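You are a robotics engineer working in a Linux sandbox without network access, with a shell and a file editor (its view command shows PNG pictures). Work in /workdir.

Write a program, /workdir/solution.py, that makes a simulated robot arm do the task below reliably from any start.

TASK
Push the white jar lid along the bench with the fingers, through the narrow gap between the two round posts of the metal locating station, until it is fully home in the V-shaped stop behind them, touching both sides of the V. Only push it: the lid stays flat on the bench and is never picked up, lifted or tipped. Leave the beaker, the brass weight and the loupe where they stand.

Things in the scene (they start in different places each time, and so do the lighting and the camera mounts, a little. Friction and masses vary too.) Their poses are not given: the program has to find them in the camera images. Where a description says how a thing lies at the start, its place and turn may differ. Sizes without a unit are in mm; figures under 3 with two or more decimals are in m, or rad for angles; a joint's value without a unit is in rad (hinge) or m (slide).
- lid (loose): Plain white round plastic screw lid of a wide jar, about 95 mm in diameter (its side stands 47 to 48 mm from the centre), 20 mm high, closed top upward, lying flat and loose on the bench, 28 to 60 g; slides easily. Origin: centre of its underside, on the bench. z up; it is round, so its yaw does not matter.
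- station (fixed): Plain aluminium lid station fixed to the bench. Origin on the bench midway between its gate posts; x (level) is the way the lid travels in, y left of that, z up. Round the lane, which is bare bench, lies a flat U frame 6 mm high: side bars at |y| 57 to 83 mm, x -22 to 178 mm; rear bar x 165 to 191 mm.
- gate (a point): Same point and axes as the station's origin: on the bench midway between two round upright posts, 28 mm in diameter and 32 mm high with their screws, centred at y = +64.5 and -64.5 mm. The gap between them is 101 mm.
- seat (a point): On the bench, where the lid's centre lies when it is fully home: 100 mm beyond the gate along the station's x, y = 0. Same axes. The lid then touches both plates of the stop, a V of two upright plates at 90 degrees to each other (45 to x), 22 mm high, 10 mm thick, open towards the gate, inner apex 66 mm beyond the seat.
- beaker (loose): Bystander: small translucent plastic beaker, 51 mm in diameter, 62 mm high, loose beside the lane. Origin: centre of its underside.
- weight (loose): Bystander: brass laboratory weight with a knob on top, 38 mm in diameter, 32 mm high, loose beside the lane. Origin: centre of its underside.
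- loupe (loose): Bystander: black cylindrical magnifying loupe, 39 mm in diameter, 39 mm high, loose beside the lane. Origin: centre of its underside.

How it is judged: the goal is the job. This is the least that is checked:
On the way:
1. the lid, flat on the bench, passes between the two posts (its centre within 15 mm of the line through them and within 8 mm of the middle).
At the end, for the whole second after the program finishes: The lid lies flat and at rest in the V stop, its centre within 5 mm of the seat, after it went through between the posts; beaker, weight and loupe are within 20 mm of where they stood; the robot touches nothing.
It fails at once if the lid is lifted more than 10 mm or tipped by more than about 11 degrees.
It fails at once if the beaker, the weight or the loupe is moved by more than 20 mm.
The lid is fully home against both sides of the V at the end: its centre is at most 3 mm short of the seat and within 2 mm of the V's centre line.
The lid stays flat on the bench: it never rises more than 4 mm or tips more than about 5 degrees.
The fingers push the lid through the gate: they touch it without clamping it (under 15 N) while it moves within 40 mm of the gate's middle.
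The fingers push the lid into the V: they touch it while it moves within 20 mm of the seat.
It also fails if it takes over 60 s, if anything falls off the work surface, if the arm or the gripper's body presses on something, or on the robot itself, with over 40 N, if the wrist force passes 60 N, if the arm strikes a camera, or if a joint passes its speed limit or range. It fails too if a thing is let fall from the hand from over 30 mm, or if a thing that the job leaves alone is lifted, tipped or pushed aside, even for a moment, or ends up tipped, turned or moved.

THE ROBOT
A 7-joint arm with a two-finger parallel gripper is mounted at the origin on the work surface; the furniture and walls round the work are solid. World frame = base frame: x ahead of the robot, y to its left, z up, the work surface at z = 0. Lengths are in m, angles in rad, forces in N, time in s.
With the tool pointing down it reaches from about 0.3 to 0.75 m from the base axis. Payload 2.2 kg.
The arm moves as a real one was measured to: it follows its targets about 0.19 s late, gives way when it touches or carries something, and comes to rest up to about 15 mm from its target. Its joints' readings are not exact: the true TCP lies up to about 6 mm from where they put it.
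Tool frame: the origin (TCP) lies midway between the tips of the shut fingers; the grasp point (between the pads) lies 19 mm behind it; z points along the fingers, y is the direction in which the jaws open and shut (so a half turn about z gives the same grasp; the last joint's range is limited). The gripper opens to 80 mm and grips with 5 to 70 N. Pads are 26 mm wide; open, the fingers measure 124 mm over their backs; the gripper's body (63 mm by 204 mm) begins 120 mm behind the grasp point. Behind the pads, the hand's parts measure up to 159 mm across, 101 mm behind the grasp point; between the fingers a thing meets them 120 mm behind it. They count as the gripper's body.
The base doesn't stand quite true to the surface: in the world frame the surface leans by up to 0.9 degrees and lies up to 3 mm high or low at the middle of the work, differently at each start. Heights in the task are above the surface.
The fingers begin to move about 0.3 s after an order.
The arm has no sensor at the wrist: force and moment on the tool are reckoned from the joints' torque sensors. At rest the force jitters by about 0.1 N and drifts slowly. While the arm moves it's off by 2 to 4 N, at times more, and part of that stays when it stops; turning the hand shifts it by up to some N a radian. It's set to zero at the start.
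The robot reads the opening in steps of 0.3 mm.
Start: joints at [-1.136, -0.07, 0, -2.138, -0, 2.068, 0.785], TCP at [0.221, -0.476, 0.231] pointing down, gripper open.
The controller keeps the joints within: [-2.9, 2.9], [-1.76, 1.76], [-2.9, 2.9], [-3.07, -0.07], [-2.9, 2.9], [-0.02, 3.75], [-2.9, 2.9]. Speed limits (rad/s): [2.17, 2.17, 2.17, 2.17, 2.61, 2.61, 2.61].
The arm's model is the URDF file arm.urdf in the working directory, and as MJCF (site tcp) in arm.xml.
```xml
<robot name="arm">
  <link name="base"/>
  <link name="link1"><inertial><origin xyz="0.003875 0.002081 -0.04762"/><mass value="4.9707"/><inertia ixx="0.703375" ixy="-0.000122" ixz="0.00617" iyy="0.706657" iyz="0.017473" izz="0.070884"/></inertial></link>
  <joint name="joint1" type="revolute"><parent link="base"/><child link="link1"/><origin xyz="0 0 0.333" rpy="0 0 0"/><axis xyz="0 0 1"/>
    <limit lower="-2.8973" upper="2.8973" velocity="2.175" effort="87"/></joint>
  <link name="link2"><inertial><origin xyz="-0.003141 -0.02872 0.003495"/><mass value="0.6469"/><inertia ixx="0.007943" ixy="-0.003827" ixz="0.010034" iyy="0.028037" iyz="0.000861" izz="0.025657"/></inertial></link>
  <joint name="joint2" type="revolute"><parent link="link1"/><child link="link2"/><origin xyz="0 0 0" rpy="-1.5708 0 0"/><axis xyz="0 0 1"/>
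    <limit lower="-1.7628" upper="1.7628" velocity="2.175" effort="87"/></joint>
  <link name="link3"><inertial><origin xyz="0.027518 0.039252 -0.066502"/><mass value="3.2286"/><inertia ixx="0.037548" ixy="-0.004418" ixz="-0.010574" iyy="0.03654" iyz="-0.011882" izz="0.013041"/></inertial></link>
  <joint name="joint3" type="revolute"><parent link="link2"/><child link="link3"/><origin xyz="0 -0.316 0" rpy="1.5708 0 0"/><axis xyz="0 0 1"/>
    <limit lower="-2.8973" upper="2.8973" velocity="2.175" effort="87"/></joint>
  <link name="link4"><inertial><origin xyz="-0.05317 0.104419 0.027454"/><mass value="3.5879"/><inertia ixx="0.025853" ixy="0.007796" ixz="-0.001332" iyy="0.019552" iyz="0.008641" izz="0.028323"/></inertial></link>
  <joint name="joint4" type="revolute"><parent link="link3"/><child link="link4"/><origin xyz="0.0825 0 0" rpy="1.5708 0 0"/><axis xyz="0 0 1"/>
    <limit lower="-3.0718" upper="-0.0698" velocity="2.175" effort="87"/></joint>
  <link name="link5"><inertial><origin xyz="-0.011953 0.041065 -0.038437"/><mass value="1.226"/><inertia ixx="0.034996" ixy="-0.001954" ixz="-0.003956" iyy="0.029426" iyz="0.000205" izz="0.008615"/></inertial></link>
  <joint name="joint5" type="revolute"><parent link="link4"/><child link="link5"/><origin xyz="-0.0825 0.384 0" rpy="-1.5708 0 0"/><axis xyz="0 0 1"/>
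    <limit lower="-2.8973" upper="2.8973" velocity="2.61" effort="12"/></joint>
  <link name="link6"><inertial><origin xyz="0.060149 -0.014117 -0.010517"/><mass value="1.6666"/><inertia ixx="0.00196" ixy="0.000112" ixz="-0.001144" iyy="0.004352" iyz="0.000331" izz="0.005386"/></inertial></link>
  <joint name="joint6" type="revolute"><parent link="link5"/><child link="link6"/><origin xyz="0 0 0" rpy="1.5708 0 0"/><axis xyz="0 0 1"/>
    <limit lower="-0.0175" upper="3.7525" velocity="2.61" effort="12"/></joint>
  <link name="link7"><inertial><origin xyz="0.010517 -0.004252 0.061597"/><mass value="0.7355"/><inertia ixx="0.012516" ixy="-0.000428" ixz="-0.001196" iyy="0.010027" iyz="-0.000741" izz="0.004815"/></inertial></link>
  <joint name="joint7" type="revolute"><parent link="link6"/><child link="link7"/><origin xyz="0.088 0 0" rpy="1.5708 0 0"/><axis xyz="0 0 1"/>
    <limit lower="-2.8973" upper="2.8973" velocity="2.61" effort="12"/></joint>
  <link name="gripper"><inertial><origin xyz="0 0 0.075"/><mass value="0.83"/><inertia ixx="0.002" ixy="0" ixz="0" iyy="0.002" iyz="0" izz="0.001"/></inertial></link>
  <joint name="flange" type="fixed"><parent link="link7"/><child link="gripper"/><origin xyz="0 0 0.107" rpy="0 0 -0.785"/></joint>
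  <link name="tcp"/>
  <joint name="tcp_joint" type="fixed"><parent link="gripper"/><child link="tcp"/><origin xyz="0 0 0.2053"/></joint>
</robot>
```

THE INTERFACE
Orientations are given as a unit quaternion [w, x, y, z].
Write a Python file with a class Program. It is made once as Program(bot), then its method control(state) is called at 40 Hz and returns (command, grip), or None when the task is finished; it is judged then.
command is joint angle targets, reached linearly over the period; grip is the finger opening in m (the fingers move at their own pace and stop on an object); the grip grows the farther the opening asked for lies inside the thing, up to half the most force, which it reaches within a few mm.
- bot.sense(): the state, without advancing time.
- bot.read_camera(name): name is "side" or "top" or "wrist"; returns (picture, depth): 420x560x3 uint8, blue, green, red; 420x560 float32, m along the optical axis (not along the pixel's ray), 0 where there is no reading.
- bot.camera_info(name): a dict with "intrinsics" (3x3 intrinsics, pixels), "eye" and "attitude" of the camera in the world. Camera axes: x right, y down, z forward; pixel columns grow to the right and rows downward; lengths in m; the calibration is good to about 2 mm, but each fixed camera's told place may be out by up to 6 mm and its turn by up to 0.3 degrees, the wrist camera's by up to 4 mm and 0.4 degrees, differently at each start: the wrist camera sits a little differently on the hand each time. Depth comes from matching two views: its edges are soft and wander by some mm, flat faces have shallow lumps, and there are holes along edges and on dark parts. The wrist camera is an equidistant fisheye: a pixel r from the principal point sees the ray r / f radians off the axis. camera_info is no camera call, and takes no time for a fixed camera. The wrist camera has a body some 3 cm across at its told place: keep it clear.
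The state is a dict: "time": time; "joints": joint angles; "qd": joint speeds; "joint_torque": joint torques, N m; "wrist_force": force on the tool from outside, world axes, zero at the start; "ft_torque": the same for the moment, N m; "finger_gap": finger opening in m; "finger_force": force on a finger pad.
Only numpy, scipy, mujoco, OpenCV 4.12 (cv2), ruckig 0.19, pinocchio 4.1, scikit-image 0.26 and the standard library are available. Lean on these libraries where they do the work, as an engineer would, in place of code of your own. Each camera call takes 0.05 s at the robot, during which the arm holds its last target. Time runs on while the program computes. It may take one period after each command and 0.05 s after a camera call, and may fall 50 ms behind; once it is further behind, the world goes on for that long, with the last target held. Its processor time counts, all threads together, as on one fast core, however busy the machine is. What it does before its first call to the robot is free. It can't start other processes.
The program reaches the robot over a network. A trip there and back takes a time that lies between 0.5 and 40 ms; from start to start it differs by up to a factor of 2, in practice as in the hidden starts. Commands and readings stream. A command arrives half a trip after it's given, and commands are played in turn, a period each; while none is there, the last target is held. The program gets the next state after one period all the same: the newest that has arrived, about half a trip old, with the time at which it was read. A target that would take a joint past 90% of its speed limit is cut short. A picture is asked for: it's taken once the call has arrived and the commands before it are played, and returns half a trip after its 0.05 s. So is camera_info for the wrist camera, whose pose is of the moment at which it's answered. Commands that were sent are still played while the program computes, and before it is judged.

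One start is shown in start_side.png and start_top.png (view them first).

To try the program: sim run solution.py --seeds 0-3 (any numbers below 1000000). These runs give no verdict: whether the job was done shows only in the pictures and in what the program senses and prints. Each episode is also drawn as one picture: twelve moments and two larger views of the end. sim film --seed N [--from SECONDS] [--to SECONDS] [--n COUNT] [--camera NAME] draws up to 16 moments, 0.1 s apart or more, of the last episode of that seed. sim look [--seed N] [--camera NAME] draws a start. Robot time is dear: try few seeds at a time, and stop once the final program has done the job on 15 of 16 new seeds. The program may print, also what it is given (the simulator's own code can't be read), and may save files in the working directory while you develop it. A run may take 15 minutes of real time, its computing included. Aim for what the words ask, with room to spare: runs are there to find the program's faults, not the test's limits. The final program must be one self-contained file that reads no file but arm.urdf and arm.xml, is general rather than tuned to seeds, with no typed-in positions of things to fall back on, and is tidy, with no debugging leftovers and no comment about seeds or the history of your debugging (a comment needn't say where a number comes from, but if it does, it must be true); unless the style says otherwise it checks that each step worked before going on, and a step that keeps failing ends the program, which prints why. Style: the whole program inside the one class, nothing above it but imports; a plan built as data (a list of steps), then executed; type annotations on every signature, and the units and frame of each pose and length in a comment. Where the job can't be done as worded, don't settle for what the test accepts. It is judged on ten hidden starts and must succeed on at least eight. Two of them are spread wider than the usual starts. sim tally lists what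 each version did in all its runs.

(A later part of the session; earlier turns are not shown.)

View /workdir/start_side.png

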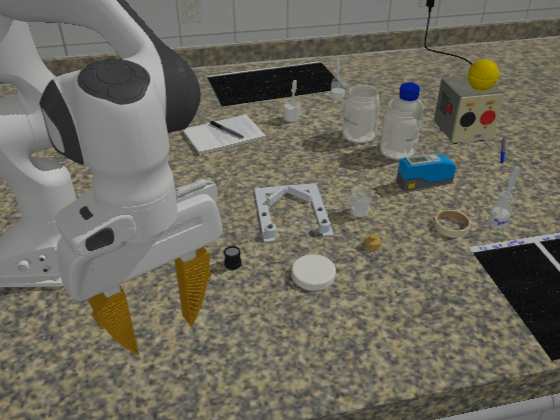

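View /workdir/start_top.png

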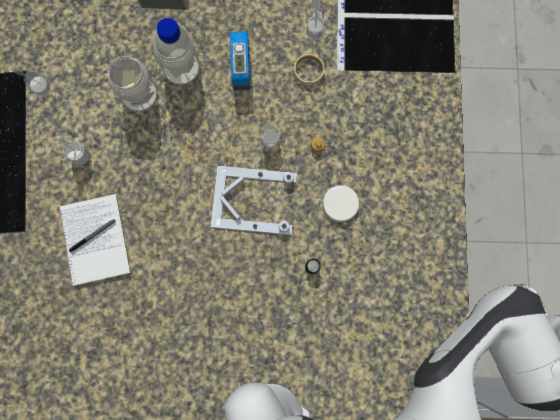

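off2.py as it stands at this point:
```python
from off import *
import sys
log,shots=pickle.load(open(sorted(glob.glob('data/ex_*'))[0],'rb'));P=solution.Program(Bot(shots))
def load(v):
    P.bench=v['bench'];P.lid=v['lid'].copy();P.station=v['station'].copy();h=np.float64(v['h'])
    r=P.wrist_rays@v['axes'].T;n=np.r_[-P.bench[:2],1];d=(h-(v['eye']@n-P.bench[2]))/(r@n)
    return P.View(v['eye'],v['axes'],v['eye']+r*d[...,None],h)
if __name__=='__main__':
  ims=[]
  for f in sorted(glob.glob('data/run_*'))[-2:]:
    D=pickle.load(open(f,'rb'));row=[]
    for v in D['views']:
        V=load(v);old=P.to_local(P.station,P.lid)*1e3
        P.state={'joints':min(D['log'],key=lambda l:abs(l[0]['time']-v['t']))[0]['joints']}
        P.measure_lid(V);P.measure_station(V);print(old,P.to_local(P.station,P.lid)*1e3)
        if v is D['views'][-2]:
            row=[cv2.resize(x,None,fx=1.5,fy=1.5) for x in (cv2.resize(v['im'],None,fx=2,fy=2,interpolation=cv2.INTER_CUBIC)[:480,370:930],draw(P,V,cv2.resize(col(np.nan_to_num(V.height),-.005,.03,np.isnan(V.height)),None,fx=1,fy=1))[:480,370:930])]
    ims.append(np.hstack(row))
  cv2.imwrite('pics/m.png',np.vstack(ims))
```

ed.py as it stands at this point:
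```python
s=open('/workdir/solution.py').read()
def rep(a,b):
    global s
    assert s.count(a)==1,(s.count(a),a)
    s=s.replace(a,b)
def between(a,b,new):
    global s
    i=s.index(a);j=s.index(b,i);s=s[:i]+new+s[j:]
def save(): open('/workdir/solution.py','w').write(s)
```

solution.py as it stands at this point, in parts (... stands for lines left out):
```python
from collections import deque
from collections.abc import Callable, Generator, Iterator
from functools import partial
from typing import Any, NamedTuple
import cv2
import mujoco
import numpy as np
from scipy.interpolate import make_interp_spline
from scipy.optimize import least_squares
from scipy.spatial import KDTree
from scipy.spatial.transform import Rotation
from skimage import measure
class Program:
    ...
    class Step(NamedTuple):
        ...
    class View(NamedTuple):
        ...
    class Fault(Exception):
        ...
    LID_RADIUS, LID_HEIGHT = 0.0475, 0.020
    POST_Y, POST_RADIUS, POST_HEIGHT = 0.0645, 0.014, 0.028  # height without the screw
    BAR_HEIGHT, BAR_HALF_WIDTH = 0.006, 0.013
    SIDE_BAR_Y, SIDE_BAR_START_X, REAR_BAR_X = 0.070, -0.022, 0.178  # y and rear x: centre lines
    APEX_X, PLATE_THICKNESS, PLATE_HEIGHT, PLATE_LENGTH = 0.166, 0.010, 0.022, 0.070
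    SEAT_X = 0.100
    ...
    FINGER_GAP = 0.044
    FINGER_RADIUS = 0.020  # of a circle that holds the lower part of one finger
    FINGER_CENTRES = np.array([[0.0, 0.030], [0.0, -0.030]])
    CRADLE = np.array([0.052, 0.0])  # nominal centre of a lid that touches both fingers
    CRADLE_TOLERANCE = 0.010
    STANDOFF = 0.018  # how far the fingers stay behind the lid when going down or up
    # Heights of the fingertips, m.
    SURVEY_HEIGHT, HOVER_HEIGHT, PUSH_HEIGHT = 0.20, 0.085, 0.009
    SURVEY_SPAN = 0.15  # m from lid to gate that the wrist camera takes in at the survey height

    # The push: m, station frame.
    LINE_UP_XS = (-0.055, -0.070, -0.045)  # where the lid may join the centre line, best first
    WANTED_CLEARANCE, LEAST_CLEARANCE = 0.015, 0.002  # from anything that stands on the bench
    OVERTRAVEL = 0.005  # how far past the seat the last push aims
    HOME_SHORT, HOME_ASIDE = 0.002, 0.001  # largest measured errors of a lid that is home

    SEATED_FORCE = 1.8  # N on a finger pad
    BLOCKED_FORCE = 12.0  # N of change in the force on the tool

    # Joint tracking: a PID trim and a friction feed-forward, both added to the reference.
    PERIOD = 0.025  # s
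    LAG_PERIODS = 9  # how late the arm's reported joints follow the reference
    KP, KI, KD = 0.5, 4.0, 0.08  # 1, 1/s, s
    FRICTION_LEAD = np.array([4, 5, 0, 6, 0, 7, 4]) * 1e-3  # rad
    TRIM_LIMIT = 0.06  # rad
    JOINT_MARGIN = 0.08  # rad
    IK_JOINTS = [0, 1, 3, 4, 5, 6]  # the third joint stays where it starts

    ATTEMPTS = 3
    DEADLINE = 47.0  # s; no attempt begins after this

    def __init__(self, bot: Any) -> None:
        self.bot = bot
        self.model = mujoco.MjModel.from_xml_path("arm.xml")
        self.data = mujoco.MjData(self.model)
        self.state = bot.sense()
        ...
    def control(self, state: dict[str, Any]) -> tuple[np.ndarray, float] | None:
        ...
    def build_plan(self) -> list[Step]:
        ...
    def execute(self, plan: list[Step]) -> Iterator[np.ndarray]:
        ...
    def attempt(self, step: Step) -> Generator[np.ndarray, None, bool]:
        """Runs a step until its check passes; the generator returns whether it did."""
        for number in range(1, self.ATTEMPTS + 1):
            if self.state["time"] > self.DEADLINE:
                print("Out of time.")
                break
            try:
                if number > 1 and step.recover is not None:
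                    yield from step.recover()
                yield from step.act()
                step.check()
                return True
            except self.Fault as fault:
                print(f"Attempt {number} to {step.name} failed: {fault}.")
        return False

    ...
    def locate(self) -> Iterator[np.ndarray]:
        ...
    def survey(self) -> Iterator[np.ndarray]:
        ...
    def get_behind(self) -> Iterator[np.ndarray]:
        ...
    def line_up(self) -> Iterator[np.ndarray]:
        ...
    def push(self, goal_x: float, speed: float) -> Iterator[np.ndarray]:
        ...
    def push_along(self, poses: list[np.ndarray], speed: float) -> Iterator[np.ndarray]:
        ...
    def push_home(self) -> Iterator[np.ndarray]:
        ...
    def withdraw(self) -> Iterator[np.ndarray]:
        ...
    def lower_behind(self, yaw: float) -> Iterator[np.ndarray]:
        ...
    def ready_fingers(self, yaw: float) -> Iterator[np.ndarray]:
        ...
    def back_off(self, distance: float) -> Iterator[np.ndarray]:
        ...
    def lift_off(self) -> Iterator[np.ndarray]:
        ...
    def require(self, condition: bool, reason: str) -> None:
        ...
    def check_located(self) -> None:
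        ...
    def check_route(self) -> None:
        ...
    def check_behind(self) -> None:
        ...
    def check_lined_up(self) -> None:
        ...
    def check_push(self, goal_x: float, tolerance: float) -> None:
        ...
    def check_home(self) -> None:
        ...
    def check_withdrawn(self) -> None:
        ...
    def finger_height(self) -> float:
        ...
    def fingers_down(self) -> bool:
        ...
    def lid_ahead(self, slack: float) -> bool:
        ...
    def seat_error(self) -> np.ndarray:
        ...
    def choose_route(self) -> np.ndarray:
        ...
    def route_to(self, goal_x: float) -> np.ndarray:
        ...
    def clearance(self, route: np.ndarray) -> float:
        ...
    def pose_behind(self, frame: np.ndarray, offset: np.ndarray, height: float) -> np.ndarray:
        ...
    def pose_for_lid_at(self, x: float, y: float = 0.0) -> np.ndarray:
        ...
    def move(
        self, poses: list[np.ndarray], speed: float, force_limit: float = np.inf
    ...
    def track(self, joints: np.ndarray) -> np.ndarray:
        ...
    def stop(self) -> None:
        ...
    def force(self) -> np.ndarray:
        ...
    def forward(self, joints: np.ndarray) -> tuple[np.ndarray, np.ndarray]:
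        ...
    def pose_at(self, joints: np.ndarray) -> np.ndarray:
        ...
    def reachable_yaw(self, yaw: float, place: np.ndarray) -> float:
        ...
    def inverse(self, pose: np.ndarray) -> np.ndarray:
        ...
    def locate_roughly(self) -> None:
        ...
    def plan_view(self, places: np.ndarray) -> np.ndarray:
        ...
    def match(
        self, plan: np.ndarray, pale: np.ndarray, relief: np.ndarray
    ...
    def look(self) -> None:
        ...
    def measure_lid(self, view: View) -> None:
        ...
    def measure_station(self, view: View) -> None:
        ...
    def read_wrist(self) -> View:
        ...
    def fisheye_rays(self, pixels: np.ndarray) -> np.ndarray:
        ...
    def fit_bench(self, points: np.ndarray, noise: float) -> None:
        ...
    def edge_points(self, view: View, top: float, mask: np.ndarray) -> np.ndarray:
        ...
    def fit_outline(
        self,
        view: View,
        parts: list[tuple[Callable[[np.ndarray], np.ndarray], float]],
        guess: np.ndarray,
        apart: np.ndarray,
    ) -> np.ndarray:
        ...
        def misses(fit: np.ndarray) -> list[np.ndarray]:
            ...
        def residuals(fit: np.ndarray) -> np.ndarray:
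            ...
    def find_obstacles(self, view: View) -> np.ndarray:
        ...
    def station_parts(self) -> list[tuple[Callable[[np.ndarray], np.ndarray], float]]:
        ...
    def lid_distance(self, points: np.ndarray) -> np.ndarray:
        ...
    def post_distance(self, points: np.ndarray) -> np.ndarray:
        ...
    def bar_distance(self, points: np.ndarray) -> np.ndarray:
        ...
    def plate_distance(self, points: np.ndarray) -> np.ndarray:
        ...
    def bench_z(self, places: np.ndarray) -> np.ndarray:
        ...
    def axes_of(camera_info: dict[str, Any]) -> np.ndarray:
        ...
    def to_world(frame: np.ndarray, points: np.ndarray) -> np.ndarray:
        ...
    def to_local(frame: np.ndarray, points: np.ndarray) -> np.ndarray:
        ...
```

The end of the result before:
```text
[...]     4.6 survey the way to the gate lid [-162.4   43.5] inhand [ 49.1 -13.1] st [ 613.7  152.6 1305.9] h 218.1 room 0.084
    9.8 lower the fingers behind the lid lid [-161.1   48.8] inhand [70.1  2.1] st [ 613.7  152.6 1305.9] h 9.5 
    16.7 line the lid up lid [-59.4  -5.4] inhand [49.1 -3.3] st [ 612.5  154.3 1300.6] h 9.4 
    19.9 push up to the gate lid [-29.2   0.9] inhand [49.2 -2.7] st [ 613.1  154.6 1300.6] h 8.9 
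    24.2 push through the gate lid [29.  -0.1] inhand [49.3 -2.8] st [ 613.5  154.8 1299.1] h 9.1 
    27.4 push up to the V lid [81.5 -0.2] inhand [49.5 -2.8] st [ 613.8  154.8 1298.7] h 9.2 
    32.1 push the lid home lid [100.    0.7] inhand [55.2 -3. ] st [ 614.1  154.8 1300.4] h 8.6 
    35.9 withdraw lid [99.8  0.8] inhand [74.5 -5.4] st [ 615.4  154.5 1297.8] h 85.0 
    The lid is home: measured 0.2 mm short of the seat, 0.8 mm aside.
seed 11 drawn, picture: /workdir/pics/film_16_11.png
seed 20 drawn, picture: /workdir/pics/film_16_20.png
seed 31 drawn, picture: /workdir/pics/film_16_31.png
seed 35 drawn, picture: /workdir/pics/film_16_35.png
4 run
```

```bash
cd /workdir; cat > fin.py <<'E'
from off2 import *
S=[];ims=[]
for f in sorted(glob.glob('data/run_*'))[-int(sys.argv[1]):]:
    D=pickle.load(open(f,'rb'));v=D['views'][-2];V=load(v)
    t0=[t for t,n in D['marks'] if 'home' in n][0]
    L=[l for l in D['log'] if t0+1.5<l[0]['time']<t0+4.5];t=np.array([l[0]['time'] for l in L]);p=np.array([fk(l[0]['joints'])[0] for l in L])
    ff=np.array([l[0]['finger_force'] for l in L]);loc=P.to_local(P.station,p[:,:2])*1e3
    k=ff.argmax();S.append(('pad N(r) x(g) y(b) z %s'%(P.to_local(P.station,P.lid)*1e3),t,np.c_[ff,np.clip(loc[:,0]-loc[k,0],-4,4),loc[:,1]-loc[k,1],(p[:,2]-p[k,2])*1e3]))
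    pre=[l[0]['finger_force'] for l in D['log'] if l[0]['time']<t0]
    tl=[]
    for w in D['views']:
        W=load(w);m=np.linalg.norm(W.points[...,:2]-P.lid,axis=-1)<.035;m&=W.height<.03;A=np.c_[W.points[m][:,:2]-P.lid,np.ones(m.sum())];c=np.linalg.lstsq(A,W.height[m])[0];tl.append((np.degrees(np.hypot(*c[:2])),c[2]*1e3))
    print(P.to_local(v['station'],v['lid'])*1e3,'max pad before seat %.2f'%max(pre),'peak %.2f'%ff.max(),'tilt/top',np.max(tl,0))
    ims.append(cv2.resize(v['im'][10:240,195:455],None,fx=3.2,fy=3.2,interpolation=cv2.INTER_CUBIC))
plot(S,'pics/m.png',1200,200)
cv2.imwrite('pics/m2.png',np.vstack([np.hstack(ims[:2]),np.hstack(ims[2:4])]))
E
python fin.py 4
```

View /workdir/pics/m.png

View /workdir/pics/m2.png

```text
[99.1  0. ] max pad before seat 0.04 peak 1.91 tilt/top [ 0.1 19.3]
[99.1  0.2] max pad before seat 0.07 peak 1.87 tilt/top [ 0.3 19.4]
[100.2   0.4] max pad before seat 0.09 peak 2.04 tilt/top [ 0.3 19.4]
[100.    0.7] max pad before seat 0.07 peak 2.05 tilt/top [ 0.2 19.3]
```

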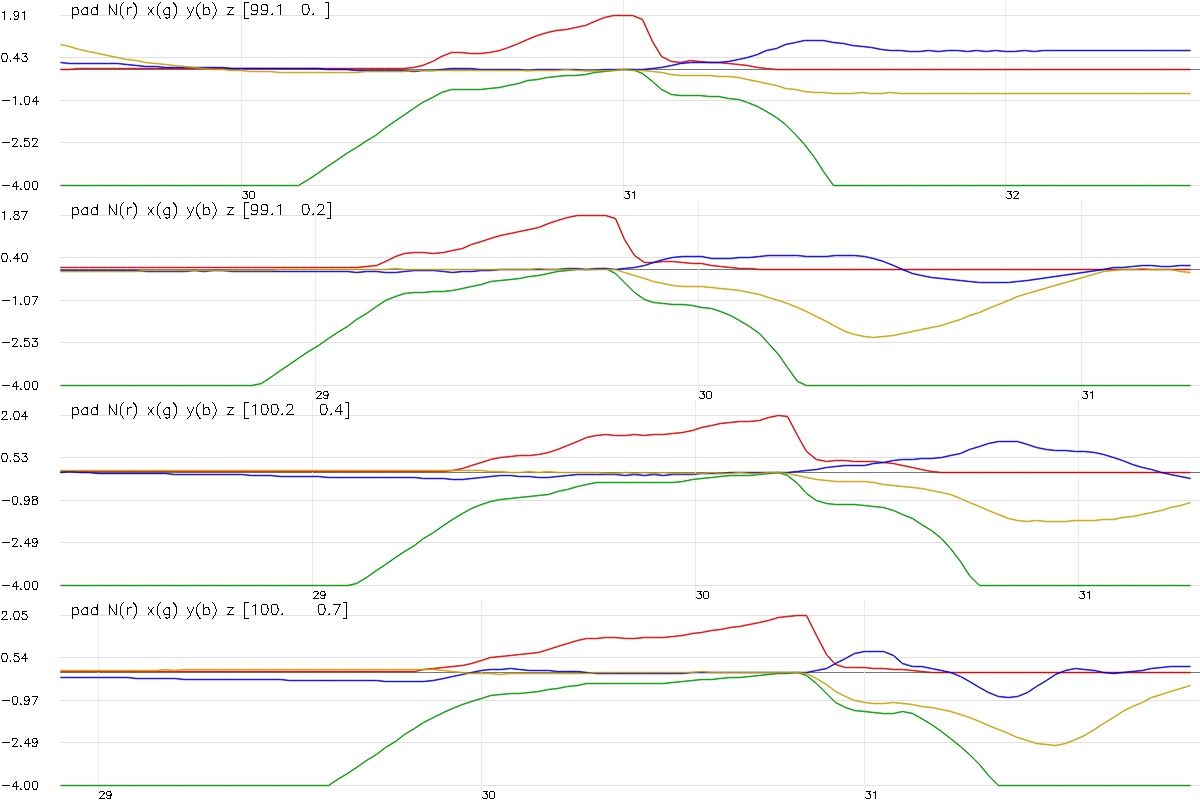

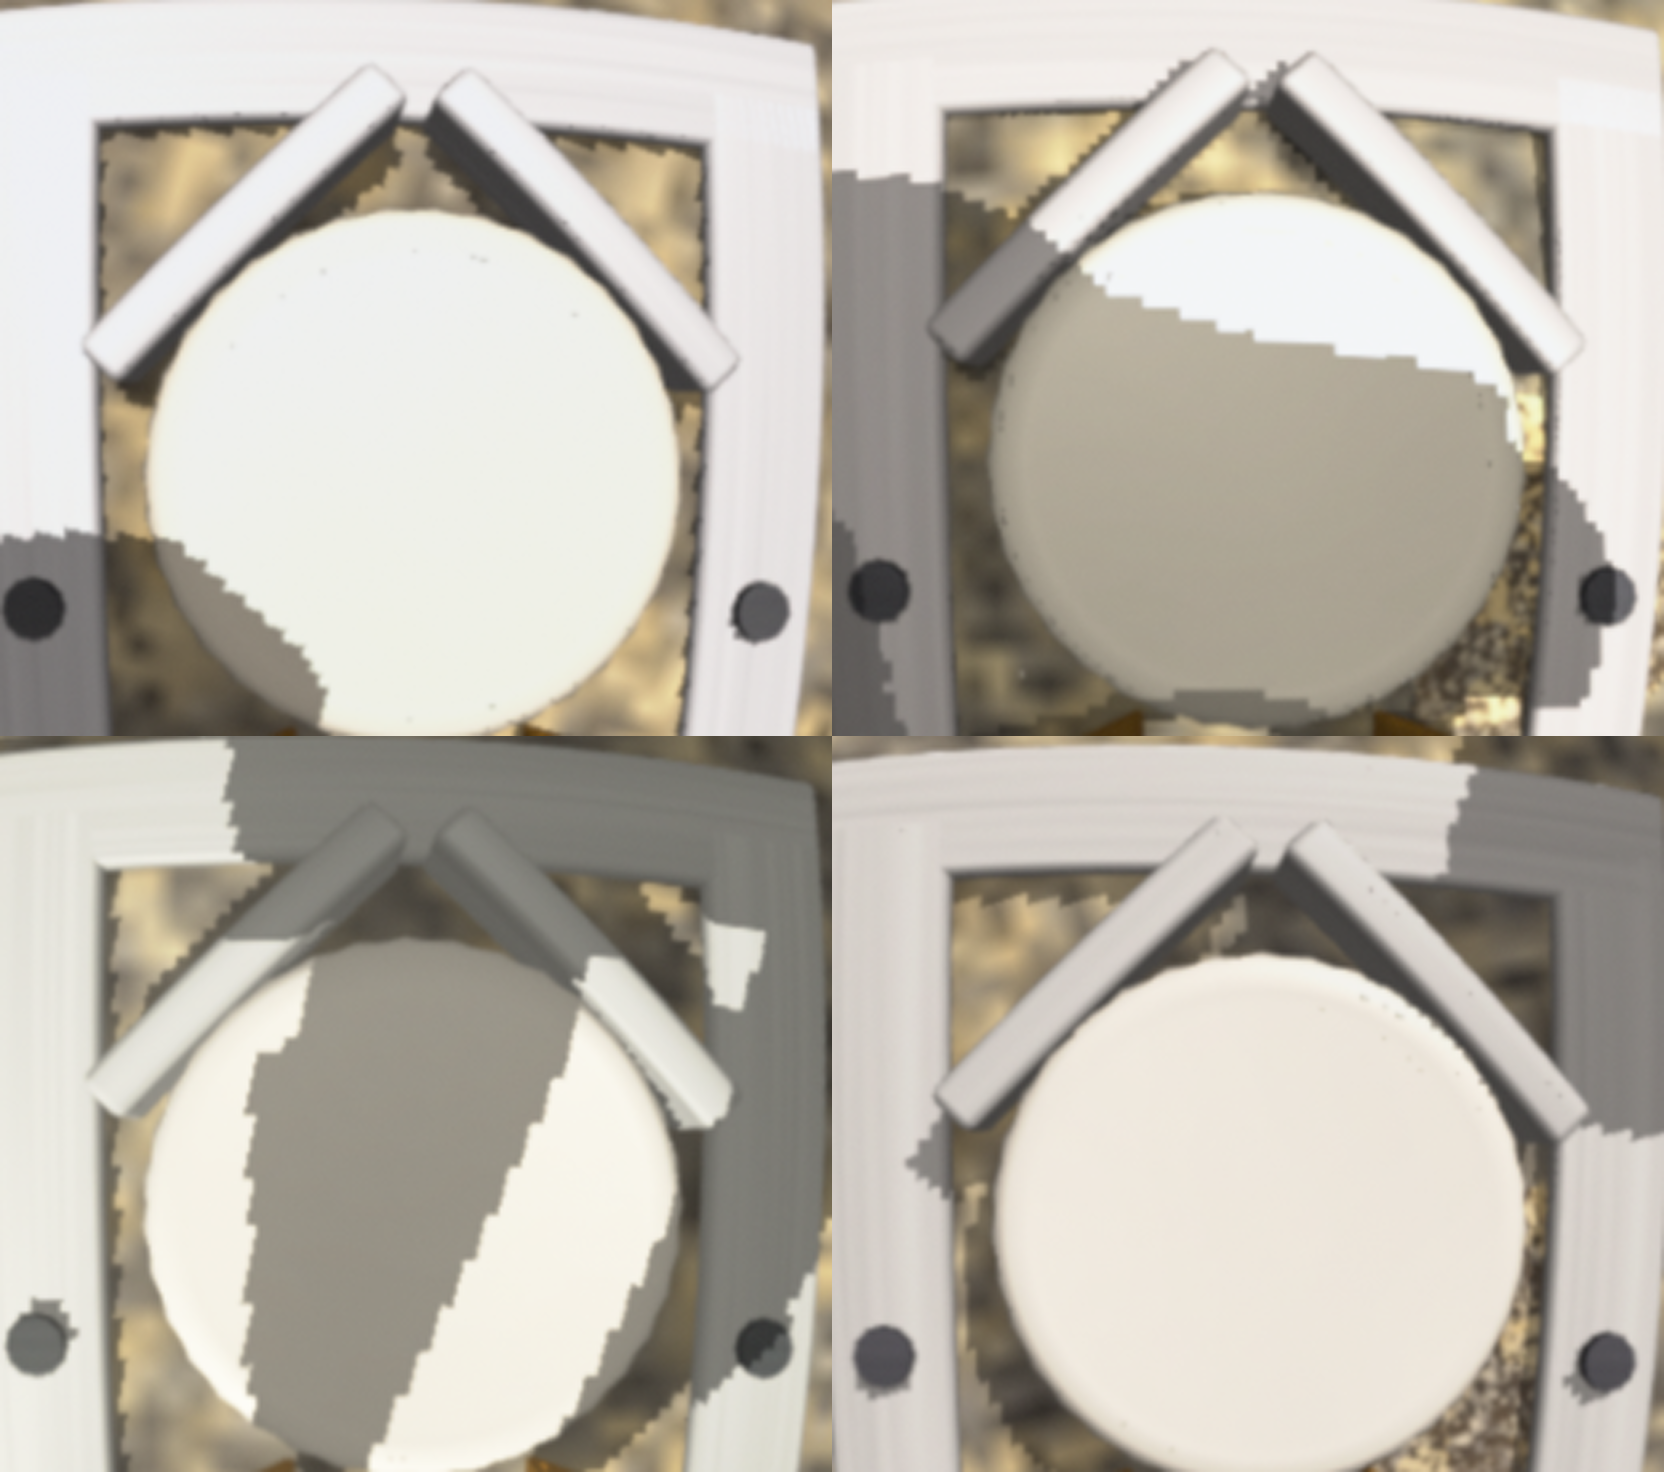

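```bash
cd /workdir; python - <<'E'
from ed import *
rep("OVERTRAVEL = 0.005","OVERTRAVEL = 0.008")
rep("HOME_SHORT, HOME_ASIDE = 0.002, 0.001  # largest measured errors of a lid that is home","HOME_SHORT, HOME_ASIDE = 0.0022, 0.0012  # how far off a lid that is home may measure")
save()
E
cat solution.py devtail.py > dev.py; cat dev.py - > inj.py <<'E'
_D=Program
class Program(_D):
    seen=None
    def attempt(s,step):
        s.cur=step.name; s.first=True
        return (yield from super().attempt(step))
    def pose_for_lid_at(s,x,y=0.0):
        if s.first and 'through' in s.cur: y+=0.012
        if s.first and 'home' in s.cur: y+=0.004
        return super().pose_for_lid_at(x,y)
    def read_wrist(s):
        s.first=False; return super().read_wrist()
    def check_withdrawn(s):
        if s.seen is None: s.seen=1; raise s.Fault('injected')
        super().check_withdrawn()
E
sim run inj.py --seeds 2-3
```

```text
seed 2: ran (49.07 s, 1.09 s of it while the program computed)
  peaks (forces smoothed over 0.04 s; joint_speed as a share of its limit): {'wrist_N': 4.26, 'joint_speed': 0.31}
  printed:
    0.0 find the lid and the station lid [-140.1   18.1] inhand [nan nan] st [ 610.7    7.6 1309. ] h 235.5 
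    4.4 survey the way to the gate lid [-140.3   21.8] inhand [45.7 -1.2] st [ 6.1170e+02 -2.0000e-01  1.3284e+03] h 198.7 room 0.086
    9.5 lower the fingers behind the lid lid [-139.3   25.2] inhand [70.3  1.7] st [ 6.1170e+02 -2.0000e-01  1.3284e+03] h 9.5 
    15.0 line the lid up lid [-59.   -2.5] inhand [50.2 -1.8] st [ 611.2    1.5 1335. ] h 9.2 
    18.1 push up to the gate lid [-28.8   1.3] inhand [50.3 -1.4] st [ 611.8    1.4 1335. ] h 9.0 
    Attempt 1 to push through the gate failed: the lid is 0.0084 m off the centre line.
    25.1 push through the gate lid [53.4  3.5] inhand [50.5 -1.3] st [ 612.2    2.4 1332.8] h 9.3 
    27.4 push up to the V lid [81.  -0.6] inhand [50.3 -1.9] st [ 612.2    2.5 1331.9] h 9.1 
    31.6 push the lid home lid [99.3  0.8] inhand [56.  -2.3] st [ 612.5    2.5 1333.7] h 7.6 
    Attempt 1 to withdraw failed: injected.
    47.7 withdraw lid [99.7  0.4] inhand [74.9 -1.3] st [ 613.8    1.8 1333.5] h 85.6 
    The lid is home: measured 0.3 mm short of the seat, 0.4 mm aside.
seed 3: ran (49.29 s, 1.04 s of it while the program computed)
  peaks (forces smoothed over 0.04 s; joint_speed as a share of its limit): {'wrist_N': 4.48, 'joint_speed': 0.31}
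  printed:
    0.0 find the lid and the station lid [-168.3   -7.3] inhand [nan nan] st [ 489.9  134.7 1623.2] h 239.3 
    4.7 survey the way to the gate lid [-165.1   -6.4] inhand [55.7 -3.2] st [ 492.5  133.6 1635.2] h 226.9 room 0.080
    9.9 lower the fingers behind the lid lid [-163.2   -5.6] inhand [71.3  0.4] st [ 492.5  133.6 1635.2] h 9.4 
    15.5 line the lid up lid [-57.4   1.5] inhand [53.7  0.8] st [ 493.4  137.  1632.2] h 8.1 
    18.5 push up to the gate lid [-29.5  -0. ] inhand [53.4  0.6] st [ 493.8  137.4 1632.2] h 9.6 
    Attempt 1 to push through the gate failed: the lid is 0.0084 m off the centre line.
    25.8 push through the gate lid [53.7  4.1] inhand [53.2  1. ] st [ 494.6  138.4 1633.2] h 9.1 
    28.0 push up to the V lid [80.9 -0.3] inhand [53.   0.4] st [ 494.8  138.7 1632. ] h 9.0 
    32.2 push the lid home lid [98.6  0.5] inhand [58.8  0.1] st [ 495.1  138.7 1632.7] h 8.3 
    Attempt 1 to withdraw failed: injected.
    47.9 withdraw lid [98.8  0.1] inhand [77.2 -0.9] st [ 496.   138.1 1633.1] h 85.1 
    The lid is home: measured 1.2 mm short of the seat, 0.1 mm aside.
seed 2 drawn, picture: /workdir/pics/film_18_2.png
seed 3 drawn, picture: /workdir/pics/film_18_3.png
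2 run
```

```bash
cd /workdir; python - <<'E'
from ed import *
rep("DEADLINE = 47.0  # s; no attempt begins after this","RETRY_DEADLINE = 44.0  # s; later than this there is no time to try a step again")
rep('''            if self.state["time"] > self.DEADLINE:
                print("Out of time.")''','''            if number > 1 and self.state["time"] > self.RETRY_DEADLINE:
                print("No time is left for another attempt.")''')
save()
E
cat solution.py
```

```text
from collections import deque
from collections.abc import Callable, Generator, Iterator
from functools import partial
from typing import Any, NamedTuple

import cv2
import mujoco
import numpy as np
from scipy.interpolate import make_interp_spline
from scipy.optimize import least_squares
from scipy.spatial import KDTree
from scipy.spatial.transform import Rotation
from skimage import measure


class Program:
    """Pushes the lid through the station's gate and home into its V stop.

    The half-open fingers form a cradle that keeps the round lid centred ahead of the hand.
    The top camera finds lid and station roughly. After each short push the wrist camera
    measures both in the same depth picture, so that calibration errors cancel.

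    Lengths are in m, angles in rad, forces in N, times in s. Frames:
      world    the robot's base frame.
      station  origin on the bench between the posts, x along the lane, y to its left.
      hand     origin under the TCP, x level along the tool's x (the push), y to its left.
    A "frame" is [x, y, yaw] in the world. A "pose" is the TCP's [x, y, z, yaw] in the world,
    with the tool pointing down. A "height" is measured from the bench.
    """

    class Step(NamedTuple):
        """One entry of the plan."""

        name: str
        act: Callable[[], Iterator[np.ndarray]]  # yields joint targets, rad
        check: Callable[[], None]  # raises Fault if the step did not work
        recover: Callable[[], Iterator[np.ndarray]] | None = None  # runs before a new attempt

    class View(NamedTuple):
        """What the wrist camera saw."""

        eye: np.ndarray  # camera position, m, world
        axes: np.ndarray  # camera axes as columns, world
        points: np.ndarray  # position per pixel, m, world; NaN without a reading
        height: np.ndarray  # height per pixel, m; NaN without a reading

    class Fault(Exception):
        """A step did not work; the message says why."""

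    # The lid and the station: m, station frame.
    LID_RADIUS, LID_HEIGHT = 0.0475, 0.020
    POST_Y, POST_RADIUS, POST_HEIGHT = 0.0645, 0.014, 0.028  # height without the screw
    BAR_HEIGHT, BAR_HALF_WIDTH = 0.006, 0.013
    SIDE_BAR_Y, SIDE_BAR_START_X, REAR_BAR_X = 0.070, -0.022, 0.178  # y and rear x: centre lines
    APEX_X, PLATE_THICKNESS, PLATE_HEIGHT, PLATE_LENGTH = 0.166, 0.010, 0.022, 0.070
    SEAT_X = 0.100

    # The hand: m, hand frame.
    FINGER_GAP = 0.044
    FINGER_RADIUS = 0.020  # of a circle that holds the lower part of one finger
    FINGER_CENTRES = np.array([[0.0, 0.030], [0.0, -0.030]])
    CRADLE = np.array([0.052, 0.0])  # nominal centre of a lid that touches both fingers
    CRADLE_TOLERANCE = 0.010
    STANDOFF = 0.018  # how far the fingers stay behind the lid when going down or up

    # Heights of the fingertips, m.
    SURVEY_HEIGHT, HOVER_HEIGHT, PUSH_HEIGHT = 0.20, 0.085, 0.009
    SURVEY_SPAN = 0.15  # m from lid to gate that the wrist camera takes in at the survey height

    # The push: m, station frame.
    LINE_UP_XS = (-0.055, -0.070, -0.045)  # where the lid may join the centre line, best first
    WANTED_CLEARANCE, LEAST_CLEARANCE = 0.015, 0.002  # from anything that stands on the bench
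    OVERTRAVEL = 0.008  # how far past the seat the last push aims
    HOME_SHORT, HOME_ASIDE = 0.0022, 0.0012  # how far off a lid that is home may measure

    SEATED_FORCE = 1.8  # N on a finger pad
    BLOCKED_FORCE = 12.0  # N of change in the force on the tool

    # Joint tracking: a PID trim and a friction feed-forward, both added to the reference.
    PERIOD = 0.025  # s
    LAG_PERIODS = 9  # how late the arm's reported joints follow the reference
    KP, KI, KD = 0.5, 4.0, 0.08  # 1, 1/s, s
    FRICTION_LEAD = np.array([4, 5, 0, 6, 0, 7, 4]) * 1e-3  # rad
    TRIM_LIMIT = 0.06  # rad
    JOINT_MARGIN = 0.08  # rad
    IK_JOINTS = [0, 1, 3, 4, 5, 6]  # the third joint stays where it starts

    ATTEMPTS = 3
    RETRY_DEADLINE = 44.0  # s; later than this there is no time to try a step again

    def __init__(self, bot: Any) -> None:
        self.bot = bot
        self.model = mujoco.MjModel.from_xml_path("arm.xml")
        self.data = mujoco.MjData(self.model)
        self.state = bot.sense()

        joints = np.array(self.state["joints"])  # rad
        self.reference = deque([joints] * (self.LAG_PERIODS + 2), self.LAG_PERIODS + 2)
        self.integral = np.zeros(7)  # rad
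        self.forces = deque([np.zeros(3)], 6)  # latest readings, N, world
        self.pose = self.pose_at(joints)  # reference pose

        # The wrist camera's position (m) and axes in the tool frame, and its ray per pixel.
        info = bot.camera_info("wrist")
        tcp, tool_axes = self.forward(joints)
        self.mount_eye = tool_axes.T @ (info["eye"] - tcp)
        self.mount_axes = tool_axes.T @ self.axes_of(info)
        self.wrist_intrinsics = info["intrinsics"]
        self.wrist_rays = self.fisheye_rays(np.moveaxis(np.mgrid[:420, :560], 0, -1))

        # What is known of the scene; the plan's first steps fill it in.
        self.bench = np.zeros(3)  # plane z = [x, y, 1] . bench, m, world
        self.lid = np.full(2, np.nan)  # centre, m, world
        self.lid_in_hand = np.full(2, np.nan)  # centre, m, hand frame
        self.cradle = self.CRADLE  # centre of the lid when last seen cradled, m, hand frame
        self.station = np.full(3, np.nan)  # frame
        self.obstacles = np.empty((0, 2))  # points on other things, m, station frame
        self.route = np.empty((0, 3))  # frames of the lid on its way to the centre line

        self.commands = self.execute(self.build_plan())

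    def control(self, state: dict[str, Any]) -> tuple[np.ndarray, float] | None:
        self.state = state
        self.forces.append(np.array(state["wrist_force"]))
        command = next(self.commands, None)
        return None if command is None else (command, self.FINGER_GAP)

    # ---------------------------------------------------------------- the plan

    def build_plan(self) -> list[Step]:
        """The steps in order. Goals and tolerances are in m, station frame; speeds in m/s."""
        pushes = [  # name, the lid's goal x, its tolerance in y, speed
            ("push up to the gate", -0.028, 0.003, 0.015),
            ("push through the gate", 0.030, 0.005, 0.018),
            ("push up to the V", 0.082, 0.003, 0.025),
        ]
        return [
            self.Step("find the lid and the station", self.locate, self.check_located),
            self.Step("survey the way to the gate", self.survey, self.check_route),
            self.Step("lower the fingers behind the lid", self.get_behind, self.check_behind),
            self.Step("line the lid up", self.line_up, self.check_lined_up),
            *(
                self.Step(name, partial(self.push, x, speed), partial(self.check_push, x, aside))
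                for name, x, aside, speed in pushes
            ),
            self.Step("push the lid home", self.push_home, self.check_home),
            self.Step("withdraw", self.withdraw, self.check_withdrawn, recover=self.push_home),
        ]

    def execute(self, plan: list[Step]) -> Iterator[np.ndarray]:
        for step in plan:
            if not (yield from self.attempt(step)):
                print(f"Giving up: could not {step.name}.")
                try:
                    yield from self.lift_off()
                except self.Fault as fault:
                    print(f"Could not lift the hand off: {fault}.")
                return
        short, aside = 1000 * self.seat_error()
        print(f"The lid is home: measured {short:.1f} mm short of the seat, {aside:.1f} mm aside.")

    def attempt(self, step: Step) -> Generator[np.ndarray, None, bool]:
        """Runs a step until its check passes; the generator returns whether it did."""
        for number in range(1, self.ATTEMPTS + 1):
            if number > 1 and self.state["time"] > self.RETRY_DEADLINE:
                print("No time is left for another attempt.")
                break
            try:
                if number > 1 and step.recover is not None:
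                    yield from step.recover()
                yield from step.act()
                step.check()
                return True
            except self.Fault as fault:
                print(f"Attempt {number} to {step.name} failed: {fault}.")
        return False

    # ---------------------------------------------------------------- actions

    def locate(self) -> Iterator[np.ndarray]:
        """Holds still and finds lid and station, to about a centimetre, with the top camera."""
        yield self.track(self.reference[-1])
        self.locate_roughly()

    def survey(self) -> Iterator[np.ndarray]:
        """Looks down from high enough to see the lid, the gate and what stands round them."""
        frame = np.r_[self.lid, self.station[2]]
        span = -self.to_local(self.station, self.lid)[0]
        height = self.SURVEY_HEIGHT + 2 * max(span - self.SURVEY_SPAN, 0.0)
        yield from self.move([self.pose_behind(frame, self.CRADLE, height)], 0.25)
        view = self.read_wrist()
        self.measure_lid(view)
        self.station[:2] += self.lid - frame[:2]  # by how much the two cameras disagree
        self.measure_station(view)
        self.obstacles = self.find_obstacles(view)
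        self.route = self.choose_route()

    def get_behind(self) -> Iterator[np.ndarray]:
        yield from self.lower_behind(self.route[0, 2])

    def line_up(self) -> Iterator[np.ndarray]:
        """Pushes the lid along the route, the hand turning to face the way the lid goes."""
        self.route = self.choose_route()
        yield from self.ready_fingers(self.route[0, 2])
        poses = [self.pose_behind(frame, self.cradle, self.PUSH_HEIGHT) for frame in self.route]
        yield from self.push_along(poses, 0.028)

    def push(self, goal_x: float, speed: float) -> Iterator[np.ndarray]:
        """Pushes the lid to the centre line at `goal_x` (m, station) at `speed` (m/s)."""
        yield from self.ready_fingers(self.station[2])
        lid_x, lid_y = self.to_local(self.station, self.lid)
        centred_x = lid_x + 0.005 + 2.5 * abs(lid_y)  # a cradled lid only moves aside by advancing
        poses = [self.pose_for_lid_at(x) for x in (centred_x, max(goal_x, centred_x))]
        yield from self.push_along(poses, speed)

    def push_along(self, poses: list[np.ndarray], speed: float) -> Iterator[np.ndarray]:
        """Pushes through `poses` at `speed` (m/s), then sees where the fingers hold the lid."""
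        yield from self.move(poses, speed, self.BLOCKED_FORCE)
        self.look()
        if self.lid_ahead(0.0):
            self.cradle = self.lid_in_hand

    def push_home(self) -> Iterator[np.ndarray]:
        """Creeps on until the V pushes back, then eases off and looks."""
        yield from self.ready_fingers(self.station[2])
        short, aside = self.seat_error()
        # A lid that has stopped on one plate is steered across the centre line to the other.
        goal = self.pose_for_lid_at(self.SEAT_X + self.OVERTRAVEL, -aside if short < 0.005 else 0.0)
        felt = False
        for command in self.move([goal], 0.009, self.BLOCKED_FORCE):
            yield command
            felt = self.state["finger_force"] > self.SEATED_FORCE
            if felt:
                break
        self.stop()
        yield from self.back_off(0.008)
        self.look()
        self.require(felt, "the fingers did not feel the V")

    def withdraw(self) -> Iterator[np.ndarray]:
        yield from self.lift_off()
        self.look()

    def lower_behind(self, yaw: float) -> Iterator[np.ndarray]:
        """Sets the fingers down clear behind the lid, facing `yaw` (rad, world)."""
        offset = self.CRADLE + [self.STANDOFF, 0.0]  # the lid's centre, m, hand frame
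        yield from self.lift_off()
        hover = self.pose_behind(np.r_[self.lid, yaw], offset, self.HOVER_HEIGHT)
        yield from self.move([hover], 0.12)
        self.measure_lid(self.read_wrist())
        down = self.pose_behind(np.r_[self.lid, yaw], offset, self.PUSH_HEIGHT)
        yield from self.move([down], 0.05, self.BLOCKED_FORCE)
        self.measure_lid(self.read_wrist())

    def ready_fingers(self, yaw: float) -> Iterator[np.ndarray]:
        """Sets the fingers down anew, facing `yaw` (rad, world), unless they are behind the lid."""
        if not (self.fingers_down() and self.lid_ahead(self.STANDOFF)):
            yield from self.lower_behind(yaw)

    def back_off(self, distance: float) -> Iterator[np.ndarray]:
        """Draws the hand straight back by `distance` (m)."""
        xy = self.to_world(self.pose[[0, 1, 3]], np.array([-distance, 0.0]))
        yield from self.move([np.r_[xy, self.pose[2:]]], 0.03)

    def lift_off(self) -> Iterator[np.ndarray]:
        """If the fingers are down, draws them away from the lid and raises them."""
        hover_z = self.bench_z(self.pose[:2]) + self.HOVER_HEIGHT  # m, world
        if self.pose[2] < hover_z - 0.01:
            yield from self.back_off(self.STANDOFF)
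            yield from self.move([np.r_[self.pose[:2], hover_z, self.pose[3]]], 0.08)

    # ---------------------------------------------------------------- checks

    def require(self, condition: bool, reason: str) -> None:
        if not condition:
            raise self.Fault(reason)

    def check_located(self) -> None:
        x, y = self.to_local(self.station, self.lid)
        in_front = -0.35 < x < -self.LID_RADIUS and abs(y) < -x
        self.require(in_front, f"the lid, at ({x:.3f}, {y:.3f}) m, is not in front of the gate")

    def check_route(self) -> None:
        room = self.clearance(self.route)
        self.require(room > self.LEAST_CLEARANCE, f"the way to the gate is blocked ({room:.3f} m)")

    def check_behind(self) -> None:
        self.require(self.fingers_down(), f"the fingers are {self.finger_height():.3f} m up")
        self.require(self.lid_ahead(self.STANDOFF), "the lid is not just ahead of the fingers")

    def check_lined_up(self) -> None:
        self.check_push(self.to_local(self.station, self.route[-1, :2])[0], self.CRADLE_TOLERANCE)

    def check_push(self, goal_x: float, tolerance: float) -> None:
        """The lid must have reached `goal_x` with |y| under `tolerance` (m, station)."""
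        x, y = self.to_local(self.station, self.lid)
        self.require(self.lid_ahead(0.0), "the lid has left the fingers")
        self.require(x > goal_x - 0.008, f"the lid stopped {goal_x - x:.4f} m short")
        self.require(abs(y) < tolerance, f"the lid is {y:.4f} m off the centre line")

    def check_home(self) -> None:
        short, aside = self.seat_error()
        self.require(
            abs(short) < self.HOME_SHORT and abs(aside) < self.HOME_ASIDE,
            f"the lid is {short:.4f} m short of the seat and {aside:.4f} m aside",
        )

    def check_withdrawn(self) -> None:
        height = self.finger_height()
< truncated lines 310-416 >
...""
        return np.mean(self.forces, axis=0)

    def forward(self, joints: np.ndarray) -> tuple[np.ndarray, np.ndarray]:
        """The TCP's position (m) and the tool's axes as columns, world."""
        self.data.qpos[:] = joints
        mujoco.mj_kinematics(self.model, self.data)
        site = self.data.site("tcp")
        return site.xpos.copy(), site.xmat.reshape(3, 3).copy()

    def pose_at(self, joints: np.ndarray) -> np.ndarray:
        """The pose at `joints` (rad)."""
        tcp, axes = self.forward(joints)
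        return np.r_[tcp, self.reachable_yaw(np.arctan2(axes[1, 0], axes[0, 0]), tcp)]

    def reachable_yaw(self, yaw: float, place: np.ndarray) -> float:
        """`yaw` (rad) shifted by whole turns to suit the last joint over `place` (m, world)."""
        middle = np.arctan2(place[1], place[0]) + np.pi / 4
        return middle + (yaw - middle + np.pi) % (2 * np.pi) - np.pi

    def inverse(self, pose: np.ndarray) -> np.ndarray:
        """The joints (rad) for `pose`, by Newton steps from the latest reference."""
        goal_axes = Rotation.from_euler("xz", [np.pi, pose[3]]).as_matrix()
        low, high = self.model.jnt_range.T
        joints = self.reference[-1].copy()
        jacobian = np.zeros((6, 7))
        for _ in range(10):
            tcp, axes = self.forward(joints)
            error = np.r_[pose[:3] - tcp, Rotation.from_matrix(goal_axes @ axes.T).as_rotvec()]
            if np.abs(error).max() < 1e-5:
                return joints
            mujoco.mj_comPos(self.model, self.data)
            site = self.model.site("tcp").id
            mujoco.mj_jacSite(self.model, self.data, jacobian[:3], jacobian[3:], site)
            joints[self.IK_JOINTS] += np.linalg.lstsq(jacobian[:, self.IK_JOINTS], error)[0]
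            joints = np.clip(joints, low + self.JOINT_MARGIN, high - self.JOINT_MARGIN)
        self.stop()
        raise self.Fault(f"the pose {np.round(pose, 3)} is out of reach")

    # ---------------------------------------------------------------- the top camera

    def locate_roughly(self) -> None:
        """Finds lid and station by matching their brightness and relief in a plan of the bench."""
        cell = 0.003  # m
        centre, reach = np.array([0.5, 0.0]), 0.54  # the plan's middle and half size, m, world
        ticks = np.arange(-reach, reach, cell)
        grid = np.dstack(np.meshgrid(ticks, ticks))  # m, from the plan's middle
        plan = self.plan_view(centre + grid)

        ticks = np.arange(-22, 23) * cell
        patch = np.dstack(np.meshgrid(ticks, ticks))  # m, from the lid's centre
        disc = np.float32(self.lid_distance(patch) < 0)
        score, corner = self.match(plan, disc, disc)
        self.require(score > 0.5, f"the top camera sees no lid (best match {score:.2f})")
        self.lid = centre + grid[corner] - patch[0, 0]

        patch = np.dstack(np.meshgrid(np.arange(-13, 70), np.arange(-33, 34))) * cell  # m, station
        relief = np.max([top * (shape(patch) < 0) for shape, top in self.station_parts()], axis=0)
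        best = 0.0
        for yaw in np.radians(np.arange(0, 360, 3)):
            frame = np.r_[centre, yaw]
            cells = np.float32((self.to_world(np.r_[0.0, 0.0, yaw], grid) + reach) / cell)
            turned = cv2.remap(plan, cells, None, cv2.INTER_LINEAR, None, cv2.BORDER_REFLECT)
            score, corner = self.match(turned, np.float32(relief > 0), np.float32(relief))
            if score > best:
                best, origin = score, self.to_world(frame, grid[corner] - patch[0, 0])
                self.station = np.r_[origin, self.reachable_yaw(yaw, origin)]
        self.require(best > 0.45, f"the top camera sees no station (best match {best:.2f})")

    def plan_view(self, places: np.ndarray) -> np.ndarray:
        """Blue brightness and height (m) seen by the top camera at `places` (m, world xy)."""
        picture, depth = self.bot.read_camera("top")
        info = self.bot.camera_info("top")
        intrinsics, axes = info["intrinsics"], self.axes_of(info)
        rows, columns = np.indices(depth.shape)
        rays = np.dstack([columns, rows, np.ones(depth.shape)]) @ np.linalg.inv(intrinsics).T
        points = (rays * np.where(depth > 0, depth, np.nan)[..., None]) @ axes.T + info["eye"]
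        self.fit_bench(points, 0.005)
        height = points[..., 2] - self.bench_z(points[..., :2])

        # The bench is yellowish, so pale things stand out best in blue. Tall things are blanked;
        # a little grain keeps the correlation defined there.
        low = np.abs(height) < 0.045
        blue = np.where(low, picture[..., 0], np.median(picture[low, 0]))
        grain = np.random.default_rng(0).normal(0, [1, 0.0005], (*depth.shape, 2))
        layers = np.float32(np.dstack([blue, np.where(low, height, 0.0)]) + grain)
        spots = np.dstack([places, self.bench_z(places) + self.LID_HEIGHT / 2])
        pixels = (spots - info["eye"]) @ axes @ intrinsics.T
        pixels = np.float32(pixels[..., :2] / pixels[..., 2:])
        return cv2.remap(layers, pixels, None, cv2.INTER_LINEAR, None, cv2.BORDER_REFLECT)

    def match(
        self, plan: np.ndarray, pale: np.ndarray, relief: np.ndarray
    ) -> tuple[float, tuple[int, int]]:
        """The best mean correlation of both templates with a plan, and its corner cell."""
        scores = cv2.matchTemplate(plan[..., 0], pale, cv2.TM_CCOEFF_NORMED)
        scores += cv2.matchTemplate(plan[..., 1], relief, cv2.TM_CCOEFF_NORMED)
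        _, best, _, (column, row) = cv2.minMaxLoc(scores)
        return best / 2, (row, column)

    # ---------------------------------------------------------------- the wrist camera

    def look(self) -> None:
        """Measures lid and station from one view, in depth, which shadows do not disturb."""
        view = self.read_wrist()
        self.measure_lid(view)
        self.measure_station(view)

    def measure_lid(self, view: View) -> None:
        """Fits the lid's outline, starting from the roomiest spot at the height of its top."""
        hand = self.pose_at(self.state["joints"])[[0, 1, 3]]  # frame
        places = view.points[..., :2]
        near = np.linalg.norm(places - self.to_world(hand, self.CRADLE), axis=-1) < 0.12
        top = near & (np.abs(view.height - self.LID_HEIGHT) < 0.004)
        top = cv2.medianBlur(np.uint8(top), 5)
        room = cv2.distanceTransform(top, cv2.DIST_L2, 5) * near  # pixels
        middle = np.unravel_index(np.argmax(room), room.shape)
        distance = np.linalg.norm(view.points[middle] - view.eye)
        radius = room[middle] * distance / self.wrist_intrinsics[0, 0]
        self.require(radius > 0.6 * self.LID_RADIUS, "the wrist camera does not see the lid")
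        parts = [(self.lid_distance, self.LID_HEIGHT)]
        in_station = self.to_local(self.station, places)
        apart = ~(np.fmin(self.plate_distance(in_station), self.post_distance(in_station)) < 0.005)
        self.lid = self.fit_outline(view, parts, np.r_[places[middle], 0.0], apart)[:2]
        self.lid_in_hand = self.to_local(hand, self.lid)

    def measure_station(self, view: View) -> None:
        apart = self.lid_distance(view.points[..., :2] - self.lid) > 0.005
        self.station = self.fit_outline(view, self.station_parts(), self.station, apart)

    def read_wrist(self) -> View:
        """The mean of a few depth pictures, taken with the arm at rest."""
        depths = np.array([self.bot.read_camera("wrist")[1] for _ in range(3)])
        self.state = self.bot.sense()
        readings = np.count_nonzero(depths, axis=0)
        depth = cv2.medianBlur(np.float32(depths.sum(axis=0) / np.maximum(readings, 1)), 3)
        depth[depth == 0] = np.nan
        tcp, tool_axes = self.forward(self.state["joints"])
        eye, axes = tcp + tool_axes @ self.mount_eye, tool_axes @ self.mount_axes
        points = (self.wrist_rays * depth[..., None]) @ axes.T + eye
        self.fit_bench(points[:, 60:-60], 0.0015)
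        return self.View(eye, axes, points, points[..., 2] - self.bench_z(points[..., :2]))

    def fisheye_rays(self, pixels: np.ndarray) -> np.ndarray:
        """Wrist camera rays of unit depth, camera frame, for (row, column) `pixels`."""
        angles = (pixels[..., ::-1] - self.wrist_intrinsics[:2, 2]) / self.wrist_intrinsics[0, 0]
        off_axis = np.linalg.norm(angles, axis=-1, keepdims=True) + 1e-9
        return np.concatenate([angles * np.tan(off_axis) / off_axis, np.ones_like(off_axis)], -1)

    def fit_bench(self, points: np.ndarray, noise: float) -> None:
        """Fits the bench's plane to a picture's `points` (m, world) with `noise` (m)."""
        points = points[::5, ::5].reshape(-1, 3)
        terms = np.c_[points[:, :2], np.ones(len(points))]
        # More of the picture lies on the bench than at any other level.
        levels = np.arange(-0.03, 0.03, noise)  # m above the plane known so far
        counts, _ = np.histogram(points[:, 2] - terms @ self.bench, levels)
        bench = self.bench + [0.0, 0.0, levels[np.argmax(counts)] + noise / 2]
        for band in noise * np.array([2, 2, 2, 1, 1]):
            near = np.abs(points[:, 2] - terms @ bench) < band
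            self.require(near.sum() > 500, "the camera does not see the bench")
            bench = np.linalg.lstsq(terms[near], points[near, 2])[0]
        self.bench = bench

    def edge_points(self, view: View, top: float, mask: np.ndarray) -> np.ndarray:
        """Rays that graze things `top` (m) high, each cut at that height and at half of it.

        The result is (2, rays, 2): the cuts' feet on the bench, m, world xy.
        """
        height = np.nan_to_num(view.height, nan=1.0)  # holes count as tall: no edge near them
        tallest = cv2.dilate(height, np.ones((11, 11), np.uint8))
        usable = mask & (np.abs(tallest - top) < 0.002 + 0.15 * top)
        contours = measure.find_contours(height, top / 2, mask=usable)
        rays = self.fisheye_rays(np.vstack([np.empty((0, 2)), *contours])[::2]) @ view.axes.T
        normal = np.r_[-self.bench[:2], 1.0]
        eye_height = view.eye @ normal - self.bench[2]
        return np.array([
            (view.eye + rays * ((level - eye_height) / (rays @ normal))[:, None] - level * normal)
            for level in (top, top / 2)
        ])[..., :2]

    def fit_outline(
        self,
        view: View,
        parts: list[tuple[Callable[[np.ndarray], np.ndarray], float]],
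        guess: np.ndarray,
        apart: np.ndarray,
    ) -> np.ndarray:
        """The frame near `guess` at which `parts` (shape, height in m) fit the depth edges.

        Only the pixels in `apart` count, since the edges of close things blur into each other.
        """
        edges = [self.edge_points(view, top, apart) for _, top in parts]

        def misses(fit: np.ndarray) -> list[np.ndarray]:
            """Per part, by how much (m) each ray misses it; `fit` is a frame and a swelling."""
            return [
                shape(self.to_local(fit, cuts)).min(axis=0) - fit[3]
                for (shape, _), cuts in zip(parts, edges)
            ]

        def residuals(fit: np.ndarray) -> np.ndarray:
            """The misses, and a weak pull to the guess that fixes whatever the edges do not."""
            return np.concatenate([*misses(fit), (fit - np.r_[guess, 0.0]) * [0.3, 0.3, 0.03, 1]])

        fit = np.r_[guess, 0.0]
        for band in (0.012, 0.005, 0.0025):
            edges = [cuts[:, np.abs(miss) < band] for cuts, miss in zip(edges, misses(fit))]
            self.require(sum(cuts.shape[1] for cuts in edges) > 40, "too little outline is seen")
            fit = least_squares(
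                residuals, fit, loss="soft_l1", f_scale=band / 3, x_scale=[1, 1, 10, 1], max_nfev=15
            ).x
        return fit[:3]

    def find_obstacles(self, view: View) -> np.ndarray:
        """Points (m, station frame) on whatever stands on the bench besides lid and station."""
        standing = np.uint8((view.height > 0.010) & (view.height < 0.12))
        standing &= ~cv2.dilate(np.uint8(view.height > 0.12), np.ones((21, 21), np.uint8))
        points = view.points[cv2.erode(standing, np.ones((3, 3), np.uint8)) > 0][:, :2]
        points = self.to_local(self.station, points[self.lid_distance(points - self.lid) > 0.008])
        return points[np.all([shape(points) > 0.008 for shape, _ in self.station_parts()], axis=0)]

    # ---------------------------------------------------------------- shapes and frames

    def station_parts(self) -> list[tuple[Callable[[np.ndarray], np.ndarray], float]]:
        """Each part's signed distance function and its height (m)."""
        return [
            (self.bar_distance, self.BAR_HEIGHT),
            (self.post_distance, self.POST_HEIGHT),
            (self.plate_distance, self.PLATE_HEIGHT),
        ]

    def lid_distance(self, points: np.ndarray) -> np.ndarray:
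        """Signed distance (m) to the lid's side from `points` (m, from its centre)."""
        return np.linalg.norm(points, axis=-1) - self.LID_RADIUS

    def post_distance(self, points: np.ndarray) -> np.ndarray:
        """Signed distance (m) to the posts from `points` (m, station frame)."""
        return np.hypot(points[..., 0], np.abs(points[..., 1]) - self.POST_Y) - self.POST_RADIUS

    def bar_distance(self, points: np.ndarray) -> np.ndarray:
        """Signed distance (m) to the U frame from `points` (m, station frame)."""
        x, y = points[..., 0], np.abs(points[..., 1])
        off_centre_line = np.abs(np.maximum(x - self.REAR_BAR_X, y - self.SIDE_BAR_Y))
        return np.maximum(off_centre_line - self.BAR_HALF_WIDTH, self.SIDE_BAR_START_X - x)

    def plate_distance(self, points: np.ndarray) -> np.ndarray:
        """Signed distance (m) to the V's plates from `points` (m, station frame)."""
        x, y = points[..., 0] - self.APEX_X, np.abs(points[..., 1])
        across, along = (x + y) / np.sqrt(2), (y - x) / np.sqrt(2)
        half = self.PLATE_THICKNESS / 2
        return np.maximum(np.abs(across - half) - half, along - self.PLATE_LENGTH)

    def bench_z(self, places: np.ndarray) -> np.ndarray:
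        """The bench's z (m, world) at `places` (m, world xy)."""
        return places @ self.bench[:2] + self.bench[2]

    @staticmethod
    def axes_of(camera_info: dict[str, Any]) -> np.ndarray:
        """A camera's axes as columns, world."""
        return Rotation.from_quat(camera_info["attitude"], scalar_first=True).as_matrix()

    @staticmethod
    def to_world(frame: np.ndarray, points: np.ndarray) -> np.ndarray:
        """`points` (m, in `frame`) as world xy."""
        cos, sin = np.cos(frame[2]), np.sin(frame[2])
        return points @ np.array([[cos, sin], [-sin, cos]]) + frame[:2]

    @staticmethod
    def to_local(frame: np.ndarray, points: np.ndarray) -> np.ndarray:
        """`points` (m, world xy) in `frame`."""
        cos, sin = np.cos(frame[2]), np.sin(frame[2])
        return (points - frame[:2]) @ np.array([[cos, -sin], [sin, cos]])
```

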